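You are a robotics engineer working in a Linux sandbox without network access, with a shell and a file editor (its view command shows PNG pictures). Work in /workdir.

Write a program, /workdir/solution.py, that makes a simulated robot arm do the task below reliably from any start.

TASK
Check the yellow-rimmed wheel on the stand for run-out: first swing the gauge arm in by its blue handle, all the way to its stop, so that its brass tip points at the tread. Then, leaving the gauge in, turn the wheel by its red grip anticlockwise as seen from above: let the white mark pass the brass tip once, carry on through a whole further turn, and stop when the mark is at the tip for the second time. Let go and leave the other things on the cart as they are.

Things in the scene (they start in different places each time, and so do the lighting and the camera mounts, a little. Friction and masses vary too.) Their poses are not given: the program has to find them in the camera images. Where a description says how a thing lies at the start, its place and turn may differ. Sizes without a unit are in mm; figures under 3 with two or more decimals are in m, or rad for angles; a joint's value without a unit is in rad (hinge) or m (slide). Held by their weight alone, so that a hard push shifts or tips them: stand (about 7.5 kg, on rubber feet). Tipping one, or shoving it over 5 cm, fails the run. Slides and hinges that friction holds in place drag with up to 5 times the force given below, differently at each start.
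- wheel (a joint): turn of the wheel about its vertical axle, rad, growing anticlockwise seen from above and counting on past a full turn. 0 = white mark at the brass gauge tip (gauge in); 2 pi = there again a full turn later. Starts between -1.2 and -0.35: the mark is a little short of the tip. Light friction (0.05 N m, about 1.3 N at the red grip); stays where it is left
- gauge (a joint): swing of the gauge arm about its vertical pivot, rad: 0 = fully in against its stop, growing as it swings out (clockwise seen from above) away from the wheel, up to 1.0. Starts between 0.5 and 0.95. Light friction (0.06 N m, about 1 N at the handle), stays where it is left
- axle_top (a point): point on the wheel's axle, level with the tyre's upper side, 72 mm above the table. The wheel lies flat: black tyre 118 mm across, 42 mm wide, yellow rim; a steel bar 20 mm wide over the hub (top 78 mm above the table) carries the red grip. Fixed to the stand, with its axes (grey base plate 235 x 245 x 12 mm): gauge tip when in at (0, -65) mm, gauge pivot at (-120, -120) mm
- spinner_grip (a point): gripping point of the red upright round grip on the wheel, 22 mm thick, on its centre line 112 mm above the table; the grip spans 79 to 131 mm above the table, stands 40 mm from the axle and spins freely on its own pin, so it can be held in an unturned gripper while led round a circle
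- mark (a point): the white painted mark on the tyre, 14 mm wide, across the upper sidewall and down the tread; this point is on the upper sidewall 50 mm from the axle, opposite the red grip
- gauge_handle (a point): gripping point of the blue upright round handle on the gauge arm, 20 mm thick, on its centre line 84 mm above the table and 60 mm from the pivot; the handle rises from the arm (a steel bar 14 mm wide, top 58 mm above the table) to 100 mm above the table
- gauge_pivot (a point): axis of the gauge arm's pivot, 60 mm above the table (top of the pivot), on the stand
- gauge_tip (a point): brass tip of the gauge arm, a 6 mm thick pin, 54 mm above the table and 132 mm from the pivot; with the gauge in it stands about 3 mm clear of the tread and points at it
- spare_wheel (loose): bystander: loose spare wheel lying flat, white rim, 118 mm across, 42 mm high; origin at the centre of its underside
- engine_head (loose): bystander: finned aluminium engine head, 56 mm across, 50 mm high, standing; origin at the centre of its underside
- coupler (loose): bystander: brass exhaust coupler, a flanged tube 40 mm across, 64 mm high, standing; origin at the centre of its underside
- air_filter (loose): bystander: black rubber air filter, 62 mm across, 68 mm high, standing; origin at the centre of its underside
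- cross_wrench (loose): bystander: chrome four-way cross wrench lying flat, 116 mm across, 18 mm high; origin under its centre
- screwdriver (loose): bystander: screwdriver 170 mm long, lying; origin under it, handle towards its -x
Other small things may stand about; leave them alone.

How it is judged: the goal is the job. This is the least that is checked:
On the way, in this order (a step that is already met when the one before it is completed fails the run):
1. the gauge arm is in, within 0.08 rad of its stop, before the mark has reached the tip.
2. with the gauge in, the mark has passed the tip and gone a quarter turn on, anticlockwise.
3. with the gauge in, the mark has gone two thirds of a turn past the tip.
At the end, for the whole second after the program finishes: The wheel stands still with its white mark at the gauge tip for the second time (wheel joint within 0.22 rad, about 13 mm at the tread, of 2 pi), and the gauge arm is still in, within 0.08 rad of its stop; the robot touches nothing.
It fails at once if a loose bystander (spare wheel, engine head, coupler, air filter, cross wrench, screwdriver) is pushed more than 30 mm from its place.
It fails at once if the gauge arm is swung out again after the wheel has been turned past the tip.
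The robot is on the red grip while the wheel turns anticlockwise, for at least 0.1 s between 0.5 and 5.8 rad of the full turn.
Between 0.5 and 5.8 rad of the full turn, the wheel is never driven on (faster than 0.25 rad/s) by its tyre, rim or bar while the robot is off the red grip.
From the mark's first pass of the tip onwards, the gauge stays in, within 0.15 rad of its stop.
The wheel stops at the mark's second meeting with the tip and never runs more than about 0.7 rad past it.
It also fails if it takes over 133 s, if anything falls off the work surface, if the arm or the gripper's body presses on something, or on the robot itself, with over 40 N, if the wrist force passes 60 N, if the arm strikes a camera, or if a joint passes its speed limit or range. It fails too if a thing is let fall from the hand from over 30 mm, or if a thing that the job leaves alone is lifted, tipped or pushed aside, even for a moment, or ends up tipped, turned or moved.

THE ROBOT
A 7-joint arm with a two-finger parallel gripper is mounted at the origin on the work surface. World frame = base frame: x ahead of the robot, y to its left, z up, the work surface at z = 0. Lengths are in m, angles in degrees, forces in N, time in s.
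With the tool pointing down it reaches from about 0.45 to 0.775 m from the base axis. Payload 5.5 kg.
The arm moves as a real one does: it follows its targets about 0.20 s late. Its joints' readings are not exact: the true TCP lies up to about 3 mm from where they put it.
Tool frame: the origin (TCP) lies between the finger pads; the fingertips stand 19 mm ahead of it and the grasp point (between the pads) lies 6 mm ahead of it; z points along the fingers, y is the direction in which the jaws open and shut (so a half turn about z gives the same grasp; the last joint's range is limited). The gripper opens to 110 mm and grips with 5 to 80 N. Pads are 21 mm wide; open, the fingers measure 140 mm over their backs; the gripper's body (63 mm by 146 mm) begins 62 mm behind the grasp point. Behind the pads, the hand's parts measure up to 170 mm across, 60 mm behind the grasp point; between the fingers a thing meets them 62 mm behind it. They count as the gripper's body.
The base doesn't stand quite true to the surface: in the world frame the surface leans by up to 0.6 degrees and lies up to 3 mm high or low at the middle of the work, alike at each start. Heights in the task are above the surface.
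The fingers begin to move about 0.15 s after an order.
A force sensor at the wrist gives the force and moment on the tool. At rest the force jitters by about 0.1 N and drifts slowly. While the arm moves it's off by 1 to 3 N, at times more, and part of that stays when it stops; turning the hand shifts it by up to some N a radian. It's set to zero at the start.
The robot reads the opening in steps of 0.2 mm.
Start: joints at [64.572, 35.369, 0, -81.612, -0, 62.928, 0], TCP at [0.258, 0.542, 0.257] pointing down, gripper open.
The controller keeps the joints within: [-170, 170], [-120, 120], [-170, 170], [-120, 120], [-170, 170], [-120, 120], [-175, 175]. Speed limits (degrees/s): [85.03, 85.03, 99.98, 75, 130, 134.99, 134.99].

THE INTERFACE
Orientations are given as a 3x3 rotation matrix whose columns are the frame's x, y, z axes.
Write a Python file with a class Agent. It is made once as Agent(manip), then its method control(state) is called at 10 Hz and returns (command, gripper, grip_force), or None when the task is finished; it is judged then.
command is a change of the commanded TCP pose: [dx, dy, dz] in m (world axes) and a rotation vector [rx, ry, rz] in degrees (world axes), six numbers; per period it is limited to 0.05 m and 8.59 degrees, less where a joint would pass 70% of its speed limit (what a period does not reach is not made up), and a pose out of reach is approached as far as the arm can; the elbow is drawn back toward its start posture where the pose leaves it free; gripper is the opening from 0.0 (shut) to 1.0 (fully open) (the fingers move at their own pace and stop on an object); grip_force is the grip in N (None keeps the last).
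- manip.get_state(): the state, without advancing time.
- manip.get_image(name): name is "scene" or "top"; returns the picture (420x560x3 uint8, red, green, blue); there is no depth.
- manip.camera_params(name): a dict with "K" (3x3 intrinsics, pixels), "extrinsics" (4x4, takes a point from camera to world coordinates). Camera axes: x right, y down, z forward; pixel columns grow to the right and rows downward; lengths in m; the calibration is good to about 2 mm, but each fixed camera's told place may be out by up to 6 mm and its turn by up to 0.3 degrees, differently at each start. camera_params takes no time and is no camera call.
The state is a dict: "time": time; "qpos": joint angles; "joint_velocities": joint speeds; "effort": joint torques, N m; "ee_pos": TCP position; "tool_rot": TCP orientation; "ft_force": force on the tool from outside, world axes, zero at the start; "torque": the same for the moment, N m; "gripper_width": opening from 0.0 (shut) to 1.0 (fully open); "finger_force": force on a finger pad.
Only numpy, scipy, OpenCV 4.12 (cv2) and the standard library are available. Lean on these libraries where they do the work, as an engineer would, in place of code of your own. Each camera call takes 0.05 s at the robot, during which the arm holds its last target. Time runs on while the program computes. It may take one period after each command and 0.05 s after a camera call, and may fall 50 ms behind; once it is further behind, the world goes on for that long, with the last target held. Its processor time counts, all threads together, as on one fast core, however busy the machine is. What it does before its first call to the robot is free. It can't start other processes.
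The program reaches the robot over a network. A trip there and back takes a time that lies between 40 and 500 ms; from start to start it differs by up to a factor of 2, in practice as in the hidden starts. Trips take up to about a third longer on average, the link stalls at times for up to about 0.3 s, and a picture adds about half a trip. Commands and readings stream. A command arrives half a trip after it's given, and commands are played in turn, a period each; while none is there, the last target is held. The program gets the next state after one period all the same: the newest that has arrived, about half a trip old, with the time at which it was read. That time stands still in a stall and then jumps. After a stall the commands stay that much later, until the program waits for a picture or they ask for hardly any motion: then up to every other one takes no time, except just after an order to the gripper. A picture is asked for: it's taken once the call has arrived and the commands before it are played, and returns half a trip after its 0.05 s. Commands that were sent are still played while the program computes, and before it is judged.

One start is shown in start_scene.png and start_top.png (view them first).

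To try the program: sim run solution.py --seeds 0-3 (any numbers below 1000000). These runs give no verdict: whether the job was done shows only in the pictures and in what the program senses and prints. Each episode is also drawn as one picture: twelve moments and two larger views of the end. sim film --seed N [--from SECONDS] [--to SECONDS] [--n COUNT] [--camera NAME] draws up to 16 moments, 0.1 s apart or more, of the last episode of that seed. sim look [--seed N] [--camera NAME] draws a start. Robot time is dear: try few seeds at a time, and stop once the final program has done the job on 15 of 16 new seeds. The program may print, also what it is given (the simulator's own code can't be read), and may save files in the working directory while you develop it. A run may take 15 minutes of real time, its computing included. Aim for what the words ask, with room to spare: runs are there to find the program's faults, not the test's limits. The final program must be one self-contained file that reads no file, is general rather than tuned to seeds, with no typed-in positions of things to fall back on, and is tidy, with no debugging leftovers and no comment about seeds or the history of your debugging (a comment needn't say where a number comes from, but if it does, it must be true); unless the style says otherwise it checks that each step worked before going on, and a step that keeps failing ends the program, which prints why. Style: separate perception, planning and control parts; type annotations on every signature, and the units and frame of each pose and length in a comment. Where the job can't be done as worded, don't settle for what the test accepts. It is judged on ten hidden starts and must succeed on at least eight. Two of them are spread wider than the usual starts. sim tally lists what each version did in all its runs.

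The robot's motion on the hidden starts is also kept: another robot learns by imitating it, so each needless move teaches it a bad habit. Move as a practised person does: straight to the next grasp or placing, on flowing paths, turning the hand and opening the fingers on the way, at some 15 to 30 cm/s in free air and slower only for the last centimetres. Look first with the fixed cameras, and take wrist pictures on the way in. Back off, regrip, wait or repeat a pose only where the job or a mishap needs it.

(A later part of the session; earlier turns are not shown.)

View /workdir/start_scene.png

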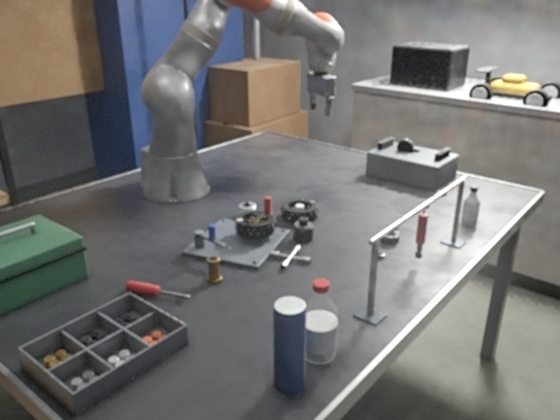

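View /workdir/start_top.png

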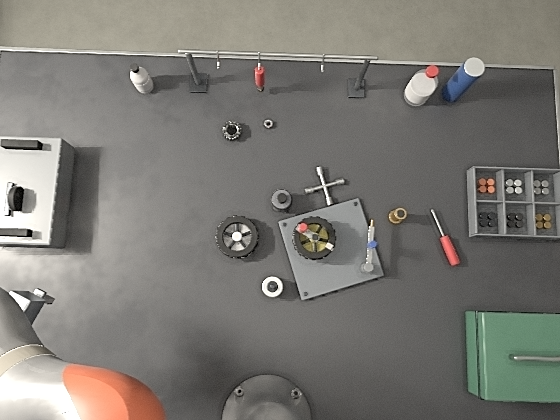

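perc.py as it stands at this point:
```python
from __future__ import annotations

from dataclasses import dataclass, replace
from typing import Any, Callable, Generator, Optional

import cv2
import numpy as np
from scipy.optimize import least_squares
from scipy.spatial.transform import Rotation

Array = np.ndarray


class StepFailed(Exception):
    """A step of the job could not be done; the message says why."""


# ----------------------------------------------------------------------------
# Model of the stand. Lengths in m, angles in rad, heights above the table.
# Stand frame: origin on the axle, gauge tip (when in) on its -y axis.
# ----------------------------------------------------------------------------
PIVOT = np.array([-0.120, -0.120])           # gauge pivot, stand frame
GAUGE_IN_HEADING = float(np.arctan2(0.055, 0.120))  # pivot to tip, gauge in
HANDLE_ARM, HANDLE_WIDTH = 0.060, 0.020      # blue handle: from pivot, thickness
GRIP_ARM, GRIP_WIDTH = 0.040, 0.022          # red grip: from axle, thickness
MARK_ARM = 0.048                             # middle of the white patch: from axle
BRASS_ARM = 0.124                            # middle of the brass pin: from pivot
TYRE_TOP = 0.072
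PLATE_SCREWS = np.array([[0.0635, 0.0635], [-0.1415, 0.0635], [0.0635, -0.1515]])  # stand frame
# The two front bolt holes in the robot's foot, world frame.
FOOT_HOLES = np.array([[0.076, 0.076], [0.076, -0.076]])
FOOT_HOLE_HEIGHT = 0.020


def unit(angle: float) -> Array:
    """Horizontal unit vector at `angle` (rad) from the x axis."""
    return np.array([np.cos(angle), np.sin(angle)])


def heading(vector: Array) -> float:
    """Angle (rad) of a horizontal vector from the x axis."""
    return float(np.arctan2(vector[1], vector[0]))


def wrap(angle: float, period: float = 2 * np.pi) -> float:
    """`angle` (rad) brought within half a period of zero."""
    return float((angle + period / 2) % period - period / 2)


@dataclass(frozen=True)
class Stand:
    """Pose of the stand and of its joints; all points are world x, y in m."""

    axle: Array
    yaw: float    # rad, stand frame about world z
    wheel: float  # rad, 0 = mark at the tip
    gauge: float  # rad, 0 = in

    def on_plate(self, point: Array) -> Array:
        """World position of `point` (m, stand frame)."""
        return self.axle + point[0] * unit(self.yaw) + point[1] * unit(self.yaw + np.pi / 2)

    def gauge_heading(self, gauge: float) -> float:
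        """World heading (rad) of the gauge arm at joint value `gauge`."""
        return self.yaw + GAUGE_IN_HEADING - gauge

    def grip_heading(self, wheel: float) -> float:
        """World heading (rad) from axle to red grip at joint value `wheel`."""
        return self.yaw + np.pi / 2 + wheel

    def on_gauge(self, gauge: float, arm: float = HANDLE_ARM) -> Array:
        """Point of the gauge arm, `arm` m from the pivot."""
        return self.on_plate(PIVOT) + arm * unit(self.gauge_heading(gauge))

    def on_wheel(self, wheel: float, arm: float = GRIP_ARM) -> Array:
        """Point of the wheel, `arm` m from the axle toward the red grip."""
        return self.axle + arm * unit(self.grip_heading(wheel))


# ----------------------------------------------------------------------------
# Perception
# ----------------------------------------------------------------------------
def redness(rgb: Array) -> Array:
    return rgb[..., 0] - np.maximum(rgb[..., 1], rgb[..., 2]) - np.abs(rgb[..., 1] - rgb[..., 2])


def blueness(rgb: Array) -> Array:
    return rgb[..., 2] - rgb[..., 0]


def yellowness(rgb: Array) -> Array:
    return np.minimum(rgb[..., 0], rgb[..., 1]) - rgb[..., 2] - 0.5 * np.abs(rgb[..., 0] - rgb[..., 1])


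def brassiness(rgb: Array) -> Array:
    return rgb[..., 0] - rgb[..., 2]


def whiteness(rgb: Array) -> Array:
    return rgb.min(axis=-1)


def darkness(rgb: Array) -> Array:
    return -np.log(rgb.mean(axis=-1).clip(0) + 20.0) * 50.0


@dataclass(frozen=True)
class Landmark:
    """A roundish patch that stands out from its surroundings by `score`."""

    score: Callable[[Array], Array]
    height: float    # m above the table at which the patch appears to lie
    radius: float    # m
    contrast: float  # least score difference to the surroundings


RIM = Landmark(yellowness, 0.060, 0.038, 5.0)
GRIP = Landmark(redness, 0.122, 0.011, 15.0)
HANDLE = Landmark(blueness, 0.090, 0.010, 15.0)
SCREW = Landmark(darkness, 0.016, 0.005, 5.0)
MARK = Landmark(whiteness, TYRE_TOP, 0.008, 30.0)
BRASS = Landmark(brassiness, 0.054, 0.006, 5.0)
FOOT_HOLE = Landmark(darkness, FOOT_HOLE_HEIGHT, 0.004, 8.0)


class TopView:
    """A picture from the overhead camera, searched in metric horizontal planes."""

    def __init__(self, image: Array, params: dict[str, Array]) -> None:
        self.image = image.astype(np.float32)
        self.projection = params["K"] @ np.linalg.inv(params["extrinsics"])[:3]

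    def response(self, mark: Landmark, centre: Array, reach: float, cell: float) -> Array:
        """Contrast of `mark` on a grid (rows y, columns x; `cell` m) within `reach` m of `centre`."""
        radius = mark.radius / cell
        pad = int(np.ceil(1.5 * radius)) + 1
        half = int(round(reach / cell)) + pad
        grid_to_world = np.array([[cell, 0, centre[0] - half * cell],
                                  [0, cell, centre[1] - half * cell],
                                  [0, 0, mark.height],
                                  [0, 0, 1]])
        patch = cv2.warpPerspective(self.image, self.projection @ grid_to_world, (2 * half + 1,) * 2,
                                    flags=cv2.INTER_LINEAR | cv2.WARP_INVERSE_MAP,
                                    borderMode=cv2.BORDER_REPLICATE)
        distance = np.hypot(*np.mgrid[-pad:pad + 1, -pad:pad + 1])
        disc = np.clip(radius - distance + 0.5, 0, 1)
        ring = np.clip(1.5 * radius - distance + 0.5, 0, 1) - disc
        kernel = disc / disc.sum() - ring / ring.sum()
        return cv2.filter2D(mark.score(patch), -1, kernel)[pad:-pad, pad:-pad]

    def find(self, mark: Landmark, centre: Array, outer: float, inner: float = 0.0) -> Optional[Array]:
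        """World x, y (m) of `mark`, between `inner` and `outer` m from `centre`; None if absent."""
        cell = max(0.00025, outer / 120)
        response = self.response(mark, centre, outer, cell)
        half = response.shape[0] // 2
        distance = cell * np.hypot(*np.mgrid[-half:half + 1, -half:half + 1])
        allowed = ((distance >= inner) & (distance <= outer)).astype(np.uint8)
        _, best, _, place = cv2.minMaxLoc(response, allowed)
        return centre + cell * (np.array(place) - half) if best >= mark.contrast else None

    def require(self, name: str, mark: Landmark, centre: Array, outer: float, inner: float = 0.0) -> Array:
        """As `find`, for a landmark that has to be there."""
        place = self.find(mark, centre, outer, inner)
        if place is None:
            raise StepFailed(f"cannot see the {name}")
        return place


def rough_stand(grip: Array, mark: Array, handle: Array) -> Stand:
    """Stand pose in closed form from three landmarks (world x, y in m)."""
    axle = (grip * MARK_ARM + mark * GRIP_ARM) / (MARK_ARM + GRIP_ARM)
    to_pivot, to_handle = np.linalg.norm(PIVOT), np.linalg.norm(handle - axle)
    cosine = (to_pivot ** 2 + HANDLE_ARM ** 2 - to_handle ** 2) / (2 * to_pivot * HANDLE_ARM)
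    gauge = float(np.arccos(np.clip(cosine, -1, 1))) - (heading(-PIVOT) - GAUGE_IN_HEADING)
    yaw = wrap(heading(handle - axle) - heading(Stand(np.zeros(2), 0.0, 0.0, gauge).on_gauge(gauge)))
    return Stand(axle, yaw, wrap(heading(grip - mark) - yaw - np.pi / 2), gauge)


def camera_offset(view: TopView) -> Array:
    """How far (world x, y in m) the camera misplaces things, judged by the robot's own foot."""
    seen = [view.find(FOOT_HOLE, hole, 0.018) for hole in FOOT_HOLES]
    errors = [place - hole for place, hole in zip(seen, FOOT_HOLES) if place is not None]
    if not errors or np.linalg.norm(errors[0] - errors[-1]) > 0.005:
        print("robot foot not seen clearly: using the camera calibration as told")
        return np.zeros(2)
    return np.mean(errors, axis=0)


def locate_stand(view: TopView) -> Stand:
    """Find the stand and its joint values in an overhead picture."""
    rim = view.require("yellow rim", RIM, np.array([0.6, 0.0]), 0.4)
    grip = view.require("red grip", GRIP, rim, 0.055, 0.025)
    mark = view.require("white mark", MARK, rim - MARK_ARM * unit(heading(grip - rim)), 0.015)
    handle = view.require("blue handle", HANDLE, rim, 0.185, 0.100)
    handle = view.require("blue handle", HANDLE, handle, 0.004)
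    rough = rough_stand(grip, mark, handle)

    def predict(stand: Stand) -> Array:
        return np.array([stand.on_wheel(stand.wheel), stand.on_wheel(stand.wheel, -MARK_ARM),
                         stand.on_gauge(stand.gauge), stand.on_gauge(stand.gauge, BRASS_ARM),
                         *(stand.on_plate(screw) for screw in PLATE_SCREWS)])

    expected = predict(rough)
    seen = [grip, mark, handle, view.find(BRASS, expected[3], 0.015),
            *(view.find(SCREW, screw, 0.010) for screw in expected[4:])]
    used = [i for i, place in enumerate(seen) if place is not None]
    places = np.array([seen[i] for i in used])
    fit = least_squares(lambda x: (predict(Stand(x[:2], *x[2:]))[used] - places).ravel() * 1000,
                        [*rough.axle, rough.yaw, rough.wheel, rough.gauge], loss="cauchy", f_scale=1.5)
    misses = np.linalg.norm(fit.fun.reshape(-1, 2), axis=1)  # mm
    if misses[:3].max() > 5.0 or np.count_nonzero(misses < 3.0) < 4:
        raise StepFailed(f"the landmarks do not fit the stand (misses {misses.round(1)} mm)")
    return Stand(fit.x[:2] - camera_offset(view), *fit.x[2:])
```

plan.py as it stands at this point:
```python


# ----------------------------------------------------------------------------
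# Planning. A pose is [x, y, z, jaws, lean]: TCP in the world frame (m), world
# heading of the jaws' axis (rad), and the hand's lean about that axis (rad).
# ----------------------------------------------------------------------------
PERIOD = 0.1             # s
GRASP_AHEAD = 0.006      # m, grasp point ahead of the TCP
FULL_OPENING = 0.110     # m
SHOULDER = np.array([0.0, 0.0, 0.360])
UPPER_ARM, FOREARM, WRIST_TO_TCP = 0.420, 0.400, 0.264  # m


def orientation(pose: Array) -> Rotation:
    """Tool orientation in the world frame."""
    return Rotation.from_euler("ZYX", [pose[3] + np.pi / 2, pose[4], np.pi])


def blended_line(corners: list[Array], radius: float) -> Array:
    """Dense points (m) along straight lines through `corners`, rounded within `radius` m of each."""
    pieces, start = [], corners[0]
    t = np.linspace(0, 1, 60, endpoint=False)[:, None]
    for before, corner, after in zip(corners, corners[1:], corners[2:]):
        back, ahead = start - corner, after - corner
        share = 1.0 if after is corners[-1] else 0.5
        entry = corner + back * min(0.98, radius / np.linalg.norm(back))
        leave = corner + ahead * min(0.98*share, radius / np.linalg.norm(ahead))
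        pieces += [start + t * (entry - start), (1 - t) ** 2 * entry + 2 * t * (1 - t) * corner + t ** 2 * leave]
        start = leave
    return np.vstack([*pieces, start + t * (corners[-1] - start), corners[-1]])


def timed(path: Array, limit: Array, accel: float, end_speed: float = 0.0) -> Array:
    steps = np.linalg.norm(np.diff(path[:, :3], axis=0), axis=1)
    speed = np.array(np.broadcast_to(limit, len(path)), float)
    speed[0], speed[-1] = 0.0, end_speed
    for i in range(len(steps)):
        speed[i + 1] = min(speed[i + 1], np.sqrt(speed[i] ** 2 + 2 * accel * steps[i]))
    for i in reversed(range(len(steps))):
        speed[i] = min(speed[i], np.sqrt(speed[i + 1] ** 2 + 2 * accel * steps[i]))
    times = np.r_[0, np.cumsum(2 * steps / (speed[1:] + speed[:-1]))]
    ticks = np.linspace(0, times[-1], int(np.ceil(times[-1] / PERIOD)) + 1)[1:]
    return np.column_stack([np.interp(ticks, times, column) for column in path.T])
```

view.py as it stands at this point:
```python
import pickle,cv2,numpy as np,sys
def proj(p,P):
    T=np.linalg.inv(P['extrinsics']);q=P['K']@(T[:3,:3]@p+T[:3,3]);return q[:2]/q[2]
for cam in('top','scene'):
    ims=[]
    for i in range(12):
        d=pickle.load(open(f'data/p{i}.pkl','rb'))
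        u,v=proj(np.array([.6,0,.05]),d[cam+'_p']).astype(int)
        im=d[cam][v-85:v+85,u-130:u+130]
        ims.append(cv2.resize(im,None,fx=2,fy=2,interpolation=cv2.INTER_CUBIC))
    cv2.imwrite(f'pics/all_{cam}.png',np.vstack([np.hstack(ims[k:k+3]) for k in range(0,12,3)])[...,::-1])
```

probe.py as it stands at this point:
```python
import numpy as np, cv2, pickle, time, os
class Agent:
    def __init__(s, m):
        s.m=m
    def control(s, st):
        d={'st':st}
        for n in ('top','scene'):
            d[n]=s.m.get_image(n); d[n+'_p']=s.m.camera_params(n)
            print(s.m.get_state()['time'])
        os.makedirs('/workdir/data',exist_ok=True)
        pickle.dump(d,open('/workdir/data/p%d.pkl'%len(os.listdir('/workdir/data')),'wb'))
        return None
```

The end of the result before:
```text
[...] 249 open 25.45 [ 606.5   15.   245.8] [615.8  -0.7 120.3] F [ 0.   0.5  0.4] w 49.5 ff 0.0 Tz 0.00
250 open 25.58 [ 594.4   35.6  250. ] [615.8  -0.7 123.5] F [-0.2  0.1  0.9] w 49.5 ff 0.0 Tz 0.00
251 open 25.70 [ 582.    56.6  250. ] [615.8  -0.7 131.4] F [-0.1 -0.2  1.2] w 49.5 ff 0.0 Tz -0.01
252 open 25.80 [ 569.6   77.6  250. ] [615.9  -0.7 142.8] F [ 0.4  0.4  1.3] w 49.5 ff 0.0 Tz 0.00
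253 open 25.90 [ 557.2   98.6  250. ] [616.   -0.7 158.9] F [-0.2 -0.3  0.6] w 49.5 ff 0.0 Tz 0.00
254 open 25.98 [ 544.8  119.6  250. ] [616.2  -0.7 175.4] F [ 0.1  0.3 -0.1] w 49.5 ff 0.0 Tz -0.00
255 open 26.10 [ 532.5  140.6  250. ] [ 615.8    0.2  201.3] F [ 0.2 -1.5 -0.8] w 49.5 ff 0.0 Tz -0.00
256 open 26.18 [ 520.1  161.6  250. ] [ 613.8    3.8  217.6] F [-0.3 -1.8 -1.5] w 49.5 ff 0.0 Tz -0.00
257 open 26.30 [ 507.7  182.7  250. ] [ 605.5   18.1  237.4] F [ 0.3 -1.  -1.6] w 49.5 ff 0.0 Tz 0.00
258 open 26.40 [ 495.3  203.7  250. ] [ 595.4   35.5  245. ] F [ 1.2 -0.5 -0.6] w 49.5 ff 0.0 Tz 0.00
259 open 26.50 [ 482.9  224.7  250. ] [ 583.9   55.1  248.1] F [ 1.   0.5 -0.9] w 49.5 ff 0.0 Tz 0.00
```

```bash
cd /workdir; cat > solution.py <<'E'
"""Run-out check: swing the gauge in to its stop, then crank the wheel to the mark's second pass.

Perception fits a model of the stand to one overhead picture, planning turns that into timed
hand paths, and control streams them while watching the fingers and the wrist force.

Units are m, rad, N and s unless stated. "World" is the robot's base frame.
"""
from __future__ import annotations

from dataclasses import dataclass, replace
from typing import Any, Callable, Iterator, Optional

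import cv2
import numpy as np
from scipy.optimize import least_squares
from scipy.spatial.transform import Rotation

Array = np.ndarray
State = dict[str, Any]


class StepFailed(Exception):
    """A step of the job did not work; the message says why."""


def unit(angle: float) -> Array:
    """Horizontal unit vector at `angle` (rad) from the x axis."""
    return np.array([np.cos(angle), np.sin(angle)])


def heading(vector: Array) -> float:
    """Angle (rad) from the x axis of a vector's horizontal part."""
    return float(np.arctan2(vector[1], vector[0]))


def nearest(angle: float, reference: float, period: float = 2 * np.pi) -> float:
    """`angle` (rad) shifted by whole periods to lie nearest to `reference`."""
    return float(angle + period * np.round((reference - angle) / period))


# ======================================================================================
# The stand. Stand frame: origin on the axle, gauge tip (when in) on the -y axis.
# ======================================================================================
PIVOT = np.array([-0.120, -0.120])                  # m, stand frame
GAUGE_IN_HEADING = float(np.arctan2(0.055, 0.120))  # rad, stand frame: pivot to tip, gauge in
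PLATE_SCREWS = np.array([[0.0635, 0.0635], [-0.1415, 0.0635], [0.0635, -0.1515]])  # m, stand frame
HANDLE_ARM = 0.060  # m, pivot to blue handle
BRASS_ARM = 0.124   # m, pivot to the middle of the brass pin
GRIP_ARM = 0.040    # m, axle to red grip
MARK_ARM = 0.048    # m, axle to the middle of the white patch
WHEEL_GOAL = 2 * np.pi  # rad, wheel joint with the mark at the tip for the second time


@dataclass(frozen=True)
class Post:
    """An upright round handle and how to hold it."""

    name: str
    width: float   # m
    height: float  # m above the table, where it is grasped
    force: float   # N; light, so that the fingers give way before anything else does


BLUE_HANDLE = Post("blue handle", 0.020, 0.087, 8.0)
RED_GRIP = Post("red grip", 0.022, 0.113, 10.0)


@dataclass(frozen=True)
class Stand:
    """Pose of the stand and its two joints. All points returned are world x, y in m."""

    axle: Array   # m, world x, y
    yaw: float    # rad, stand frame about world z
    wheel: float  # rad, 0 = mark at the tip, growing anticlockwise
    gauge: float  # rad, 0 = in, growing clockwise

    def gauge_heading(self, gauge: float) -> float:
        """World heading (rad) of the gauge arm at joint value `gauge`."""
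        return self.yaw + GAUGE_IN_HEADING - gauge

    def on_plate(self, point: Array) -> Array:
        """Where `point` (m, stand frame) lies."""
        return self.axle + point[0] * unit(self.yaw) + point[1] * unit(self.yaw + np.pi / 2)

    def on_gauge(self, gauge: float, arm: float = HANDLE_ARM) -> Array:
        """The point of the gauge arm `arm` m from the pivot, at joint value `gauge`."""
        return self.on_plate(PIVOT) + arm * unit(self.gauge_heading(gauge))

    def on_wheel(self, wheel: float, arm: float = GRIP_ARM) -> Array:
        """The point of the wheel `arm` m from the axle toward the grip, at joint value `wheel`."""
        return self.axle + arm * unit(self.yaw + np.pi / 2 + wheel)

    def wheel_at(self, grip: Array) -> float:
        """Wheel joint value (rad) nearest the present one with the grip at `grip` (m, world)."""
        return nearest(heading(grip[:2] - self.axle) - self.yaw - np.pi / 2, self.wheel)


# ======================================================================================
# Perception
# ======================================================================================
FOOT_HOLES = np.array([[0.076, 0.076], [0.076, -0.076]])  # m, world: bolt holes in the robot's foot
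REACH_CENTRE, REACH_RADIUS = np.array([0.6, 0.0]), 0.4    # m, world: region searched for the wheel


def redness(rgb: Array) -> Array:
    return rgb[..., 0] - rgb[..., 1:].max(axis=-1) - np.abs(rgb[..., 1] - rgb[..., 2])


def blueness(rgb: Array) -> Array:
    return rgb[..., 2] - rgb[..., 0]


def yellowness(rgb: Array) -> Array:
    return rgb[..., :2].min(axis=-1) - rgb[..., 2] - 0.5 * np.abs(rgb[..., 0] - rgb[..., 1])


def brassiness(rgb: Array) -> Array:
    return rgb[..., 0] - rgb[..., 2]


def whiteness(rgb: Array) -> Array:
    return rgb.min(axis=-1)


def darkness(rgb: Array) -> Array:
    return -50.0 * np.log(rgb.mean(axis=-1) + 20.0)


@dataclass(frozen=True)
class Landmark:
    """A roundish patch that stands out from its surroundings by its colour `score`."""

    name: str
    score: Callable[[Array], Array]
    height: float    # m above the table at which the patch appears to lie
    radius: float    # m
    contrast: float  # least difference in score to the surroundings


RIM = Landmark("yellow rim", yellowness, 0.060, 0.038, 5.0)
GRIP = Landmark("red grip", redness, 0.122, 0.011, 15.0)
MARK = Landmark("white mark", whiteness, 0.072, 0.008, 30.0)
HANDLE = Landmark("blue handle", blueness, 0.090, 0.010, 10.0)
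BRASS = Landmark("brass tip", brassiness, 0.054, 0.006, 4.0)
SCREW = Landmark("plate screw", darkness, 0.016, 0.005, 5.0)
FOOT_HOLE = Landmark("bolt hole", darkness, 0.020, 0.004, 15.0)


class TopView:
    """A picture from the overhead camera, searched in metric horizontal planes."""

    def __init__(self, image: Array, params: dict[str, Array]) -> None:
        self.image = image.astype(np.float32)
        self.projection = params["K"] @ np.linalg.inv(params["extrinsics"])[:3]  # world to pixels

    def contrast(self, mark: Landmark, centre: Array, reach: float, cell: float) -> Array:
        """Disc-against-ring score on a world grid (rows y, `cell` m) `reach` m about `centre`."""
        radius = mark.radius / cell
        pad = int(np.ceil(1.5 * radius)) + 1
        half = int(round(reach / cell)) + pad
        grid_to_world = np.array([[cell, 0, centre[0] - half * cell],
                                  [0, cell, centre[1] - half * cell],
                                  [0, 0, mark.height],
                                  [0, 0, 1]])
        patch = cv2.warpPerspective(self.image, self.projection @ grid_to_world, (2 * half + 1,) * 2,
                                    flags=cv2.INTER_LINEAR | cv2.WARP_INVERSE_MAP,
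                                    borderMode=cv2.BORDER_REPLICATE)
        distance = np.hypot(*np.mgrid[-pad:pad + 1, -pad:pad + 1])
        disc = np.clip(radius - distance + 0.5, 0, 1)
        ring = np.clip(1.5 * radius - distance + 0.5, 0, 1) - disc
        kernel = disc / disc.sum() - ring / ring.sum()
        return cv2.filter2D(mark.score(patch), -1, kernel)[pad:-pad, pad:-pad]

    def find(self, mark: Landmark, centre: Array, outer: float, inner: float = 0.0) -> Optional[Array]:
        """World x, y (m) of `mark`, sought `inner` to `outer` m from `centre`; None if absent."""
        cell = max(0.00025, outer / 120)
        contrast = self.contrast(mark, centre, outer, cell)
        half = contrast.shape[0] // 2
        distance = cell * np.hypot(*np.mgrid[-half:half + 1, -half:half + 1])
        allowed = ((distance >= inner) & (distance <= outer)).astype(np.uint8)
        _, best, _, place = cv2.minMaxLoc(contrast, allowed)
        return centre + cell * (np.array(place) - half) if best >= mark.contrast else None

    def require(self, mark: Landmark, centre: Array, outer: float, inner: float = 0.0) -> Array:
        """As `find`, for a landmark that has to be there."""
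        place = self.find(mark, centre, outer, inner)
        if place is None:
            raise StepFailed(f"cannot see the {mark.name}")
        return place


def camera_offset(view: TopView) -> Array:
    """How far (m, world x, y) the camera misplaces things, judged by the robot's own foot."""
    seen = [view.find(FOOT_HOLE, hole, 0.018) for hole in FOOT_HOLES]
    errors = [place - hole for place, hole in zip(seen, FOOT_HOLES) if place is not None]
    if not errors or np.linalg.norm(errors[0] - errors[-1]) > 0.005:
        print("robot's foot not seen clearly: using the camera's pose as told")
        return np.zeros(2)
    return np.mean(errors, axis=0)


def rough_stand(grip: Array, mark: Array, handle: Array) -> Stand:
    """The stand in closed form from three landmarks (m, world x, y)."""
    axle = (grip * MARK_ARM + mark * GRIP_ARM) / (MARK_ARM + GRIP_ARM)
    to_pivot, to_handle = np.linalg.norm(PIVOT), np.linalg.norm(handle - axle)
    cosine = (to_pivot ** 2 + HANDLE_ARM ** 2 - to_handle ** 2) / (2 * to_pivot * HANDLE_ARM)
    gauge = float(np.arccos(np.clip(cosine, -1, 1))) - (heading(-PIVOT) - GAUGE_IN_HEADING)
    yaw = heading(handle - axle) - heading(Stand(np.zeros(2), 0.0, 0.0, gauge).on_gauge(gauge))
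    stand = Stand(axle, nearest(yaw, 0.0), 0.0, gauge)
    return replace(stand, wheel=stand.wheel_at(grip))


def landmarks_of(stand: Stand) -> Array:
    """Grip, mark, handle, brass pin and plate screws (rows of world x, y in m)."""
    return np.array([stand.on_wheel(stand.wheel), stand.on_wheel(stand.wheel, -MARK_ARM),
                     stand.on_gauge(stand.gauge), stand.on_gauge(stand.gauge, BRASS_ARM),
                     *(stand.on_plate(screw) for screw in PLATE_SCREWS)])


def locate_stand(view: TopView) -> Stand:
    """Fit the stand and its joints to an overhead picture; the wheel comes out within half a turn of 0."""
    rim = view.require(RIM, REACH_CENTRE, REACH_RADIUS)
    grip = view.require(GRIP, rim, 0.055, 0.025)
    mark = view.require(MARK, rim - MARK_ARM * unit(heading(grip - rim)), 0.018)
    handle = view.require(HANDLE, view.require(HANDLE, rim, 0.185, 0.100), 0.004)
    rough = rough_stand(grip, mark, handle)
    brass, *screws = landmarks_of(rough)[3:]
    seen = [grip, mark, handle, view.find(BRASS, brass, 0.015),
            *(view.find(SCREW, screw, 0.010) for screw in screws)]
    used = [i for i, place in enumerate(seen) if place is not None]
    places = np.array([seen[i] for i in used])

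    def misses_mm(x: Array) -> Array:
        return 1000 * (landmarks_of(Stand(x[:2], *x[2:]))[used] - places).ravel()

    fit = least_squares(misses_mm, [*rough.axle, rough.yaw, rough.wheel, rough.gauge],
                        loss="cauchy", f_scale=1.5)
    misses = np.linalg.norm(fit.fun.reshape(-1, 2), axis=1)
    if misses[:3].max() > 6.0 or np.count_nonzero(misses < 3.0) < 4:
        raise StepFailed(f"the landmarks do not fit the stand (off by {misses.round(1)} mm)")
    return Stand(fit.x[:2] - camera_offset(view), *map(float, fit.x[2:]))


# ======================================================================================
# Planning. A pose is [x, y, z, jaws, lean]: the grasp point (m, world), the world heading of
# the jaws' axis (rad), and the hand's lean from upright about that axis (rad).
# A path is an array of closely spaced poses; a motion holds one pose per control period.
# ======================================================================================
PERIOD = 0.1         # s
GRASP_AHEAD = 0.006  # m, grasp point ahead of the TCP
SHOULDER = np.array([0.0, 0.0, 0.360])                     # m, world
UPPER_ARM, FOREARM, WRIST_TO_GRASP = 0.420, 0.400, 0.270   # m
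WRIST_RANGE = (0.430, 0.795)  # m from the shoulder: keeps the elbow off its limit and off straight
CLEAR_HEIGHT = 0.162  # m, world: grasp point height at which the fingertips clear the whole stand
BLEND = 0.045         # m, rounding of a path's corners
FREE_SPEED, LANDING_SPEED, CRANK_SPEED, SWING_SPEED = 0.26, 0.04, 0.08, 0.07  # m/s
TOUCH_SPEED, CREEP_SPEED = 0.015, 0.004  # m/s, onto the gauge's stop and beyond where it should be
STOP_SEARCH = 0.012   # m, how far the handle is pushed beyond where the stop should be
FREE_ACCEL, HELD_ACCEL = 0.6, 0.2        # m/s^2
ELBOW_RATE, TURN_RATE = 0.7, 1.2         # rad/s, below the controller's clipping
SERVO_LAG = 0.1       # s, time constant with which the arm settles on a target


def orientation(pose: Array) -> Rotation:
    """Tool orientation (world frame) of a pose, or of each pose of a path."""
    angles = np.broadcast_arrays(pose[..., 3] - np.pi / 2, pose[..., 4] + np.pi)
    return Rotation.from_euler("ZY", np.stack(angles, axis=-1))


def tcp_position(pose: Array) -> Array:
    """TCP (m, world) of a pose."""
    return pose[:3] - orientation(pose).apply([0.0, 0.0, GRASP_AHEAD])


def wrist_distance(path: Array) -> Array:
    """Distance (m) from shoulder to wrist along a path."""
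    wrist = path[:, :3] - orientation(path).apply([0.0, 0.0, WRIST_TO_GRASP])
    return np.linalg.norm(wrist - SHOULDER, axis=1)


def reachable(path: Array) -> bool:
    distance = wrist_distance(path)
    return bool(WRIST_RANGE[0] <= distance.min() and distance.max() <= WRIST_RANGE[1])


def leaned(path: Array) -> Optional[Array]:
    """`path` with the least lean that brings all of it within reach; None if no slight lean does."""
    for lean in np.radians(sorted(range(-16, 17), key=abs)):
        candidate = np.column_stack([path[:, :4], np.full(len(path), lean)])
        if reachable(candidate):
            return candidate
    return None


def step_lengths(path: Array) -> Array:
    """Distances (m) between successive poses."""
    return np.linalg.norm(np.diff(path[:, :3], axis=0), axis=1)


def timed(path: Array, limit: Array | float, accel: float) -> Array:
    """The motion along `path` from rest to rest, within `limit` (m/s, per pose) and `accel` (m/s^2)."""
    steps = step_lengths(path)
    cosine = (wrist_distance(path) ** 2 - UPPER_ARM ** 2 - FOREARM ** 2) / (2 * UPPER_ARM * FOREARM)
    least_time = np.maximum(np.abs(np.diff(np.arccos(np.clip(cosine, -1, 1)))) / ELBOW_RATE,
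                            np.linalg.norm(np.diff(path[:, 3:], axis=0), axis=1) / TURN_RATE)
    speed = np.minimum(limit, np.r_[0.0, steps / np.maximum(least_time, 1e-9)])
    speed[-1] = 0.0
    for i in range(len(steps)):
        speed[i + 1] = min(speed[i + 1], np.sqrt(speed[i] ** 2 + 2 * accel * steps[i]))
    for i in reversed(range(len(steps))):
        speed[i] = min(speed[i], np.sqrt(speed[i + 1] ** 2 + 2 * accel * steps[i]))
    times = np.r_[0.0, np.cumsum(2 * steps / (speed[1:] + speed[:-1]))]
    ticks = np.linspace(0.0, times[-1], int(np.ceil(times[-1] / PERIOD)) + 1)[1:]
    return np.column_stack([np.interp(ticks, times, column) for column in path.T])


def rounded(corners: list[Array]) -> Array:
    """Closely spaced points (m, world) along straight lines through `corners`, the corners rounded."""
    t = np.linspace(0.0, 1.0, 50, endpoint=False)[:, None]
    pieces, start = [], corners[0]
    for corner, following in zip(corners[1:], corners[2:]):
        entry, leave = (corner + (end - corner) * min(0.9, BLEND / np.linalg.norm(end - corner))
                        for end in (start, following))
        pieces += [start + t * (entry - start),
                   (1 - t) ** 2 * entry + 2 * t * (1 - t) * corner + t ** 2 * leave]
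        start = leave
    return np.vstack([*pieces, start + t * (corners[-1] - start), corners[-1]])


def plan_travel(start: Array, goal: Array) -> Array:
    """Free motion between two poses: up clear of the stand, across while turning the hand, and down."""
    over = [np.r_[end[:2], CLEAR_HEIGHT] for end in (start, goal) if end[2] < CLEAR_HEIGHT - 0.005]
    points = rounded([start[:3], *over, goal[:3]])
    across = goal[:2] - start[:2]
    progress = ((points[:, :2] - start[:2]) @ across / (across @ across))[:, None]
    angles = start[3:] + progress ** 2 * (3 - 2 * progress) * (goal[3:] - start[3:])
    outward = np.r_[unit(heading(start[:2] + goal[:2])), 0.0]
    for bow in np.arange(0.0, 0.16, 0.01):  # m; the straight way may pass too near the robot's base
        path = np.hstack([points + bow * np.sin(np.pi * progress) * outward, angles])
        if reachable(path):
            remaining = np.r_[np.cumsum(step_lengths(path)[::-1])[::-1], 0.0]
            return timed(path, np.minimum(FREE_SPEED, LANDING_SPEED + 3.0 * remaining), FREE_ACCEL)
    raise StepFailed("no way to the next pose stays within the arm's reach")


def plan_lift(start: Array) -> Array:
    """Motion straight up until the fingers are clear of the stand."""
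    goal = np.r_[start[:2], CLEAR_HEIGHT, start[3:]]
    return timed(np.linspace(start, goal, 50), FREE_SPEED, FREE_ACCEL)


def easy_jaws(jaws: float, place: Array, start: Array) -> float:
    """`jaws` (rad) or its half turn, whichever the last joint turns to least on going from `start` to `place`."""
    return nearest(jaws, start[3] + heading(place) - heading(start), np.pi)


def plan_swing(stand: Stand, start: Array) -> tuple[Array, Array]:
    """Grasp pose on the blue handle, and the motion from there onto the stop and a little beyond.

    The jaws lie along the handle's way and turn with the gauge arm, so that at the stop they
    are pressed open instead of loading the stand.
    """
    gauge = np.linspace(max(stand.gauge, 0.01), 0.0, 80)
    arc = np.array([stand.on_gauge(angle) for angle in gauge])
    beyond = np.linspace(0.0, STOP_SEARCH, 41)[1:]
    places = np.vstack([arc, arc[-1] + np.outer(beyond, push_direction(stand))])
    jaws = easy_jaws(stand.gauge_heading(gauge[0]) + np.pi / 2, arc[0], start)
    turned = gauge[0] - np.r_[gauge, np.zeros_like(beyond)]
    path = leaned(np.column_stack([places, np.full(len(places), BLUE_HANDLE.height), jaws + turned]))
    if path is None:
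        raise StepFailed("the blue handle is out of reach")
    past_stop = np.r_[-gauge * HANDLE_ARM, beyond]  # m
    limit = np.interp(past_stop, [-0.015, -0.002, 0.002, 0.004],
                      [SWING_SPEED, TOUCH_SPEED, TOUCH_SPEED, CREEP_SPEED])
    return path[0], timed(path, limit, HELD_ACCEL)


def push_direction(stand: Stand) -> Array:
    """Direction (world x, y) in which the blue handle meets its stop."""
    return unit(stand.gauge_heading(0.0) + np.pi / 2)


def plan_crank(stand: Stand, start: Array) -> tuple[Array, Array]:
    """Grasp pose on the red grip, and the motion that leads it round to the wheel's goal, unturned.

    The jaws stay along the direction in which the stop was felt, where the stand's place is known
    best, unless they have to lie across the arm for the hand to lean.
    """
    places = np.array([stand.on_wheel(angle) for angle in np.linspace(stand.wheel, WHEEL_GOAL, 240)])
    for jaws in (heading(push_direction(stand)), heading(stand.axle) + np.pi / 2):
        held = np.tile([RED_GRIP.height, easy_jaws(jaws, places[0], start)], (len(places), 1))
        path = leaned(np.hstack([places, held]))
        if path is not None:
            break
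    else:
        raise StepFailed("the red grip's circle is out of reach")
    motion = timed(path, CRANK_SPEED, HELD_ACCEL)
    # A lagging arm cuts inside a circle, so aim outside it by as much.
    spin = np.r_[step_lengths(motion), 0.0] / (PERIOD * GRIP_ARM)  # rad/s
    motion[:, :2] = stand.axle + (motion[:, :2] - stand.axle) * np.hypot(1.0, SERVO_LAG * spin)[:, None]
    return path[0], motion


# ======================================================================================
# Control. Steps are generators that yield the target pose for each control period.
# ======================================================================================
Step = Iterator[Array]
FULL_OPENING = 0.110    # m
TRAVEL_OPENING = 0.056  # m, leaves room on both sides of a post
FREE_FORCE_LIMIT, HELD_FORCE_LIMIT = 15.0, 42.0  # N at the wrist
ANSWER_TIME = 3.0       # s, longest wait for an order to show in the readings
STOP_YIELD = 0.0008     # m by which the jaws are pressed open when the stop counts as felt
GAUGE_TOLERANCE, WHEEL_TOLERANCE = 0.04, 0.10  # rad
ATTEMPTS = 3


class Arm:
    """Turns target poses into commands and offers the latest readings."""

    def __init__(self, state: State) -> None:
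        self.state = state
        self.opening = FULL_OPENING  # m, as ordered
        self.grip_force = BLUE_HANDLE.force
        self.adopt_measured_pose(heading(state["tool_rot"][:, 1]))

    def adopt_measured_pose(self, jaws: float) -> None:
        """Take the measured pose as the commanded one; for an upright hand at rest in free air."""
        self.tcp = np.array(self.state["ee_pos"])                     # m, world, as commanded
        self.rotation = Rotation.from_matrix(self.state["tool_rot"])  # world, as commanded
        self.pose = np.r_[self.grasp_point, jaws, 0.0]

    @property
    def grasp_point(self) -> Array:
        """Measured grasp point (m, world)."""
        return self.state["ee_pos"] + GRASP_AHEAD * self.state["tool_rot"][:, 2]

    @property
    def width(self) -> float:
        """Measured opening (m)."""
        return self.state["gripper_width"] * FULL_OPENING

    def holds(self, post: Post) -> bool:
        """Whether the fingers press on something as thick as `post`."""
        return self.state["finger_force"] > 0.3 * post.force and abs(self.width - post.width - 0.003) < 0.007

    def command(self, pose: Array) -> tuple[Array, float, float]:
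        """The interface's command that changes the target to `pose`."""
        tcp, rotation = tcp_position(pose), orientation(pose)
        change = np.r_[tcp - self.tcp, (rotation * self.rotation.inv()).as_rotvec(degrees=True)]
        self.pose, self.tcp, self.rotation = pose, tcp, rotation
        return change, self.opening / FULL_OPENING, self.grip_force

    def follow(self, motion: Array, force_limit: float) -> Step:
        """Play a motion, breaking off if the wrist force passes `force_limit` (N)."""
        for pose in motion:
            yield pose
            force = np.linalg.norm(self.state["ft_force"])
            # Readings come late: a load on fingers that still press belongs to the last grasp.
            if force > (HELD_FORCE_LIMIT if self.state["finger_force"] > 1.0 else force_limit):
                raise StepFailed(f"unexpected force of {force:.0f} N on the hand")

    def stay(self, seconds: float) -> Step:
        for _ in range(round(seconds / PERIOD)):
            yield self.pose

    def expect(self, condition: Callable[[], bool], complaint: str) -> Step:
        """Hold still until the readings meet `condition`."""
        for pose in self.stay(ANSWER_TIME):
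            if condition():
                return
            yield pose
        raise StepFailed(complaint)

    def is_open(self) -> bool:
        return self.width > TRAVEL_OPENING - 0.008 and self.state["finger_force"] < 1.0

    def is_at_target(self, tolerance: float) -> bool:
        """Whether the measured grasp point is within `tolerance` (m) of the commanded one."""
        return bool(np.linalg.norm(self.grasp_point - self.pose[:3]) < tolerance)

    def take(self, post: Post, pose: Array) -> Step:
        """Travel to `pose`, setting the fingers on the way, and close them on `post`."""
        self.opening = TRAVEL_OPENING
        yield from self.follow(plan_travel(self.pose, pose), FREE_FORCE_LIMIT)
        yield from self.expect(self.is_open, "the fingers did not open")
        self.opening, self.grip_force = 0.0, post.force
        yield from self.expect(lambda: self.holds(post) and self.is_at_target(0.004),
                               f"missed the {post.name}")

    def let_go(self) -> Step:
        """Open the fingers and give them the time to leave the post."""
        self.opening = TRAVEL_OPENING
        yield from self.stay(0.2)


class Job:
    """The run-out check, step by step."""

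    def __init__(self, manip: Any, arm: Arm) -> None:
        self.manip, self.arm = manip, arm
        self.lookout = arm.pose  # the start pose, which leaves the overhead camera a clear view
        self.stand: Optional[Stand] = None
        self.gauge_felt_in = False

    def run(self) -> Step:
        """Do the job; after a mishap withdraw, look again and carry on from what is seen."""
        for attempt in range(ATTEMPTS):
            try:
                if attempt:
                    yield from self.withdraw()
                self.look()
                if self.stand.gauge > GAUGE_TOLERANCE * (2 if self.gauge_felt_in else 1):
                    yield from self.swing_gauge_in()
                if abs(self.stand.wheel - WHEEL_GOAL) > WHEEL_TOLERANCE:
                    yield from self.turn_wheel()
                print(f"done: gauge in, wheel at {self.stand.wheel:.2f} rad")
                return
            except StepFailed as failure:
                print(f"attempt {attempt + 1} failed: {failure}")
        print(f"giving up after {ATTEMPTS} attempts")
        yield from self.arm.let_go()
        if self.arm.pose[2] < CLEAR_HEIGHT - 0.005:
            yield from plan_lift(self.arm.pose)

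    def look(self) -> None:
        """Locate the stand, keeping count of the turns the wheel has already made."""
        seen = locate_stand(TopView(self.manip.get_image("top"), self.manip.camera_params("top")))
        self.stand = replace(seen, wheel=nearest(seen.wheel, self.stand.wheel if self.stand else 0.0))

    def withdraw(self) -> Step:
        """Let go and return to where the camera sees the stand."""
        arm = self.arm
        yield from arm.let_go()
        if np.linalg.norm(arm.pose[:2] - self.lookout[:2]) > 0.01:
            yield from plan_travel(arm.pose, self.lookout)
            yield from arm.stay(ANSWER_TIME / 2)
            arm.adopt_measured_pose(arm.pose[3])

    def swing_gauge_in(self) -> Step:
        """Lead the blue handle until its stop presses the jaws open, and refine the stand's place by it."""
        arm, stand = self.arm, self.stand
        grasp, motion = plan_swing(stand, arm.pose)
        yield from arm.take(BLUE_HANDLE, grasp)
        held_width = arm.width
        push, stop = push_direction(stand), stand.on_gauge(0.0)
        for pose in arm.follow(motion, HELD_FORCE_LIMIT):
            if arm.width < BLUE_HANDLE.width - 0.004:
                raise StepFailed("lost the blue handle")
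            held_width = min(held_width, arm.width)
            pressed_open = arm.width - held_width
            # How far (m) beyond the expected stop the handle itself stands.
            beyond = (arm.grasp_point[:2] - stop) @ push - pressed_open / 2
            if pressed_open > STOP_YIELD and beyond > -0.008:
                break
            yield pose
        else:
            raise StepFailed("did not feel the gauge's stop")
        print(f"gauge in: stop felt {1000 * beyond:+.1f} mm from where it was seen")
        self.stand = replace(stand, axle=stand.axle + beyond * push, gauge=0.0)
        self.gauge_felt_in = True
        yield from arm.let_go()

    def turn_wheel(self) -> Step:
        """Crank the wheel to its goal by the red grip, then let go and lift clear."""
        arm = self.arm
        grasp, motion = plan_crank(self.stand, arm.pose)
        yield from arm.take(RED_GRIP, grasp)
        for pose in self.counting_turns(self.crank_and_leave(motion)):
            if arm.width < RED_GRIP.width - 0.004:
                raise StepFailed("lost the red grip")
            yield pose
        if abs(self.stand.wheel - WHEEL_GOAL) > WHEEL_TOLERANCE:
            raise StepFailed(f"the wheel was left at {self.stand.wheel:.2f} rad")

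    def crank_and_leave(self, motion: Array) -> Step:
        arm = self.arm
        yield from arm.follow(motion, HELD_FORCE_LIMIT)
        yield from arm.stay(2 * SERVO_LAG)
        yield from arm.let_go()
        yield from arm.follow(plan_lift(arm.pose), FREE_FORCE_LIMIT)
        yield from arm.expect(lambda: arm.is_open() and arm.is_at_target(0.01),
                              "did not get clear of the red grip")

    def counting_turns(self, step: Step) -> Step:
        """Play `step`, taking the wheel's angle from the hand's measured place, which the grip follows."""
        for pose in step:
            if self.arm.width > RED_GRIP.width - 0.004:
                self.stand = replace(self.stand, wheel=self.stand.wheel_at(self.arm.grasp_point))
            yield pose


class Agent:
    """The interface to the robot: one target of the job per control period."""

    def __init__(self, manip: Any) -> None:
        self.arm = Arm(manip.get_state())
        self.targets = Job(manip, self.arm).run()

    def control(self, state: State) -> Optional[tuple[Array, float, float]]:
        self.arm.state = state
        pose = next(self.targets, None)
        return None if pose is None else self.arm.command(pose)
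E
cat > off.py <<'E'
from solution import *
import pickle,time
np.set_printoptions(precision=3,suppress=True,linewidth=200)
for i in range(12):
    d=pickle.load(open(f'data/p{i}.pkl','rb'));t=time.process_time()
    S=locate_stand(TopView(d['top'],d['top_p']));t1=time.process_time()
    a=Arm(d['st']);g,m=plan_swing(S,a.pose);tr=plan_travel(a.pose,g);t2=time.process_time()
    g2,m2=plan_crank(S,m[-1]);tr2=plan_travel(m[-1],g2);t3=time.process_time()
    print(i,S.axle,np.array([S.yaw,S.wheel,S.gauge]),len(tr),len(m),len(tr2),len(m2),g[3:],g2[3:],np.array([t1-t,t2-t1,t3-t2]),np.abs(a.command(a.pose)[0]).max().round(2))
E
python3 off.py
cat > devtail.py <<'E'

import pickle,os,time
_Job=Job
class Job(_Job):
    def run(s):
        yield from _Job.run(s)
        print('t_end',s.arm.state['time'],'est',s.stand.axle.round(3),round(s.stand.yaw,2))
        LOG.append(None)
        yield from s.withdraw()
        S=locate_stand(TopView(s.manip.get_image('top'),s.manip.camera_params('top')))
        print('TRUTH wheel %.3f gauge %.3f'%(S.wheel,S.gauge),'axle',S.axle.round(4))
        n=len([f for f in os.listdir('/workdir/data') if f.startswith('log')])
        pickle.dump(LOG[:LOG.index(None)],open('/workdir/data/log%d.pkl'%n,'wb'));print('log',n)
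    def look(s):
        _Job.look(s);print('seen',s.stand.axle.round(4),np.round([s.stand.yaw,s.stand.wheel,s.stand.gauge],2))
LOG=[]
_Agent=Agent
class Agent(_Agent):
    def __init__(s,m):
        LOG.clear();_Agent.__init__(s,m)
    def control(s,st):
        r=_Agent.control(s,st);LOG.append((st,s.arm.pose[:3],s.arm.opening,'c' if s.arm.opening==0 else 'o'));return r
E
cat solution.py devtail.py > dev.py; sim run dev.py --seeds 0-2
```

```text
0 [ 0.653 -0.041] [-0.468 -0.51   0.923] 37 37 16 38 [0.61 0.  ] [1.532 0.   ] [0.051 0.003 0.003] 0.08
1 [0.649 0.001] [-0.264 -0.694  0.844] 37 37 16 39 [0.893 0.   ] [1.736 0.   ] [0.045 0.002 0.003] 0.08
2 [0.451 0.133] [ 0.818 -0.937  0.706] 32 36 16 41 [2.113 0.   ] [2.818 0.   ] [0.045 0.002 0.003] 0.08
3 [0.484 0.003] [ 0.41  -1.123  0.738] 37 36 16 42 [1.673 0.   ] [2.411 0.   ] [0.044 0.002 0.003] 0.08
4 [ 0.615 -0.041] [-0.03  -0.684  0.67 ] 39 35 16 39 [1.301 0.   ] [1.971 0.   ] [0.043 0.002 0.003] 0.08
5 [ 0.56  -0.008] [-0.098 -1.152  0.712] 37 36 16 42 [1.19 0.  ] [1.902 0.   ] [0.046 0.003 0.003] 0.08
6 [ 0.557 -0.02 ] [-0.101 -0.95   0.9  ] 37 37 16 41 [1. 0.] [1.899 0.   ] [0.044 0.003 0.003] 0.08
7 [ 0.551 -0.019] [ 0.362 -0.37   0.798] 39 36 16 38 [1.564 0.   ] [2.363 0.   ] [0.044 0.002 0.003] 0.08
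8 [0.551 0.023] [ 0.04  -0.469  0.685] 36 35 16 38 [1.356 0.   ] [2.04 0.  ] [0.045 0.002 0.003] 0.08
9 [ 0.661 -0.124] [-0.587 -0.769  0.572] 39 34 17 40 [0.841 0.   ] [1.413 0.   ] [0.045 0.003 0.003] 0.08
10 [ 0.666 -0.02 ] [-0.619 -1.068  0.925] 36 37 17 41 [0.457 0.   ] [1.381 0.   ] [0.045 0.002 0.003] 0.08
11 [0.526 0.076] [ 0.195 -0.602  0.955] 35 38 16 39 [1.241 0.   ] [2.196 0.   ] [0.046 0.003 0.003] 0.08
seed 0: ran (22.39 s, 0.12 s of it while the program computed)
  peaks (forces smoothed over 0.04 s; joint_speed as a share of its limit): {'wrist_N': 21.38, 'joint_speed': 0.52}
  printed:
    seen [ 0.6535 -0.041 ] [-0.47 -0.51  0.92]
    gauge in: stop felt -0.2 mm from where it was seen
    done: gauge in, wheel at 6.28 rad
    t_end 15.025 est [ 0.653 -0.041] -0.47
    TRUTH wheel -0.018 gauge 0.005 axle [ 0.6535 -0.0408]
    log 2
seed 1: ran (21.57 s, 0.13 s of it while the program computed)
  peaks (forces smoothed over 0.04 s; joint_speed as a share of its limit): {'wrist_N': 24.17, 'joint_speed': 0.37}
  printed:
    seen [0.4506 0.1334] [ 0.82 -0.94  0.71]
    gauge in: stop felt -2.6 mm from where it was seen
    done: gauge in, wheel at 6.28 rad
    t_end 15.1 est [0.453 0.133] 0.82
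    TRUTH wheel 0.009 gauge 0.025 axle [0.4484 0.133 ]
    log 1
seed 2: ran (22.12 s, 0.12 s of it while the program computed)
  peaks (forces smoothed over 0.04 s; joint_speed as a share of its limit): {'wrist_N': 24.17, 'joint_speed': 0.51}
  printed:
    seen [0.6491 0.0011] [-0.26 -0.69  0.84]
    gauge in: stop felt -1.7 mm from where it was seen
    done: gauge in, wheel at 6.28 rad
    t_end 14.8917 est [ 0.649 -0.   ] -0.26
    TRUTH wheel -0.015 gauge 0.009 axle [0.6487 0.0012]
    log 3
seed 0 drawn, picture: /workdir/pics/film_16_0.png
seed 1 drawn, picture: /workdir/pics/film_16_1.png
seed 2 drawn, picture: /workdir/pics/film_16_2.png
3 run
```

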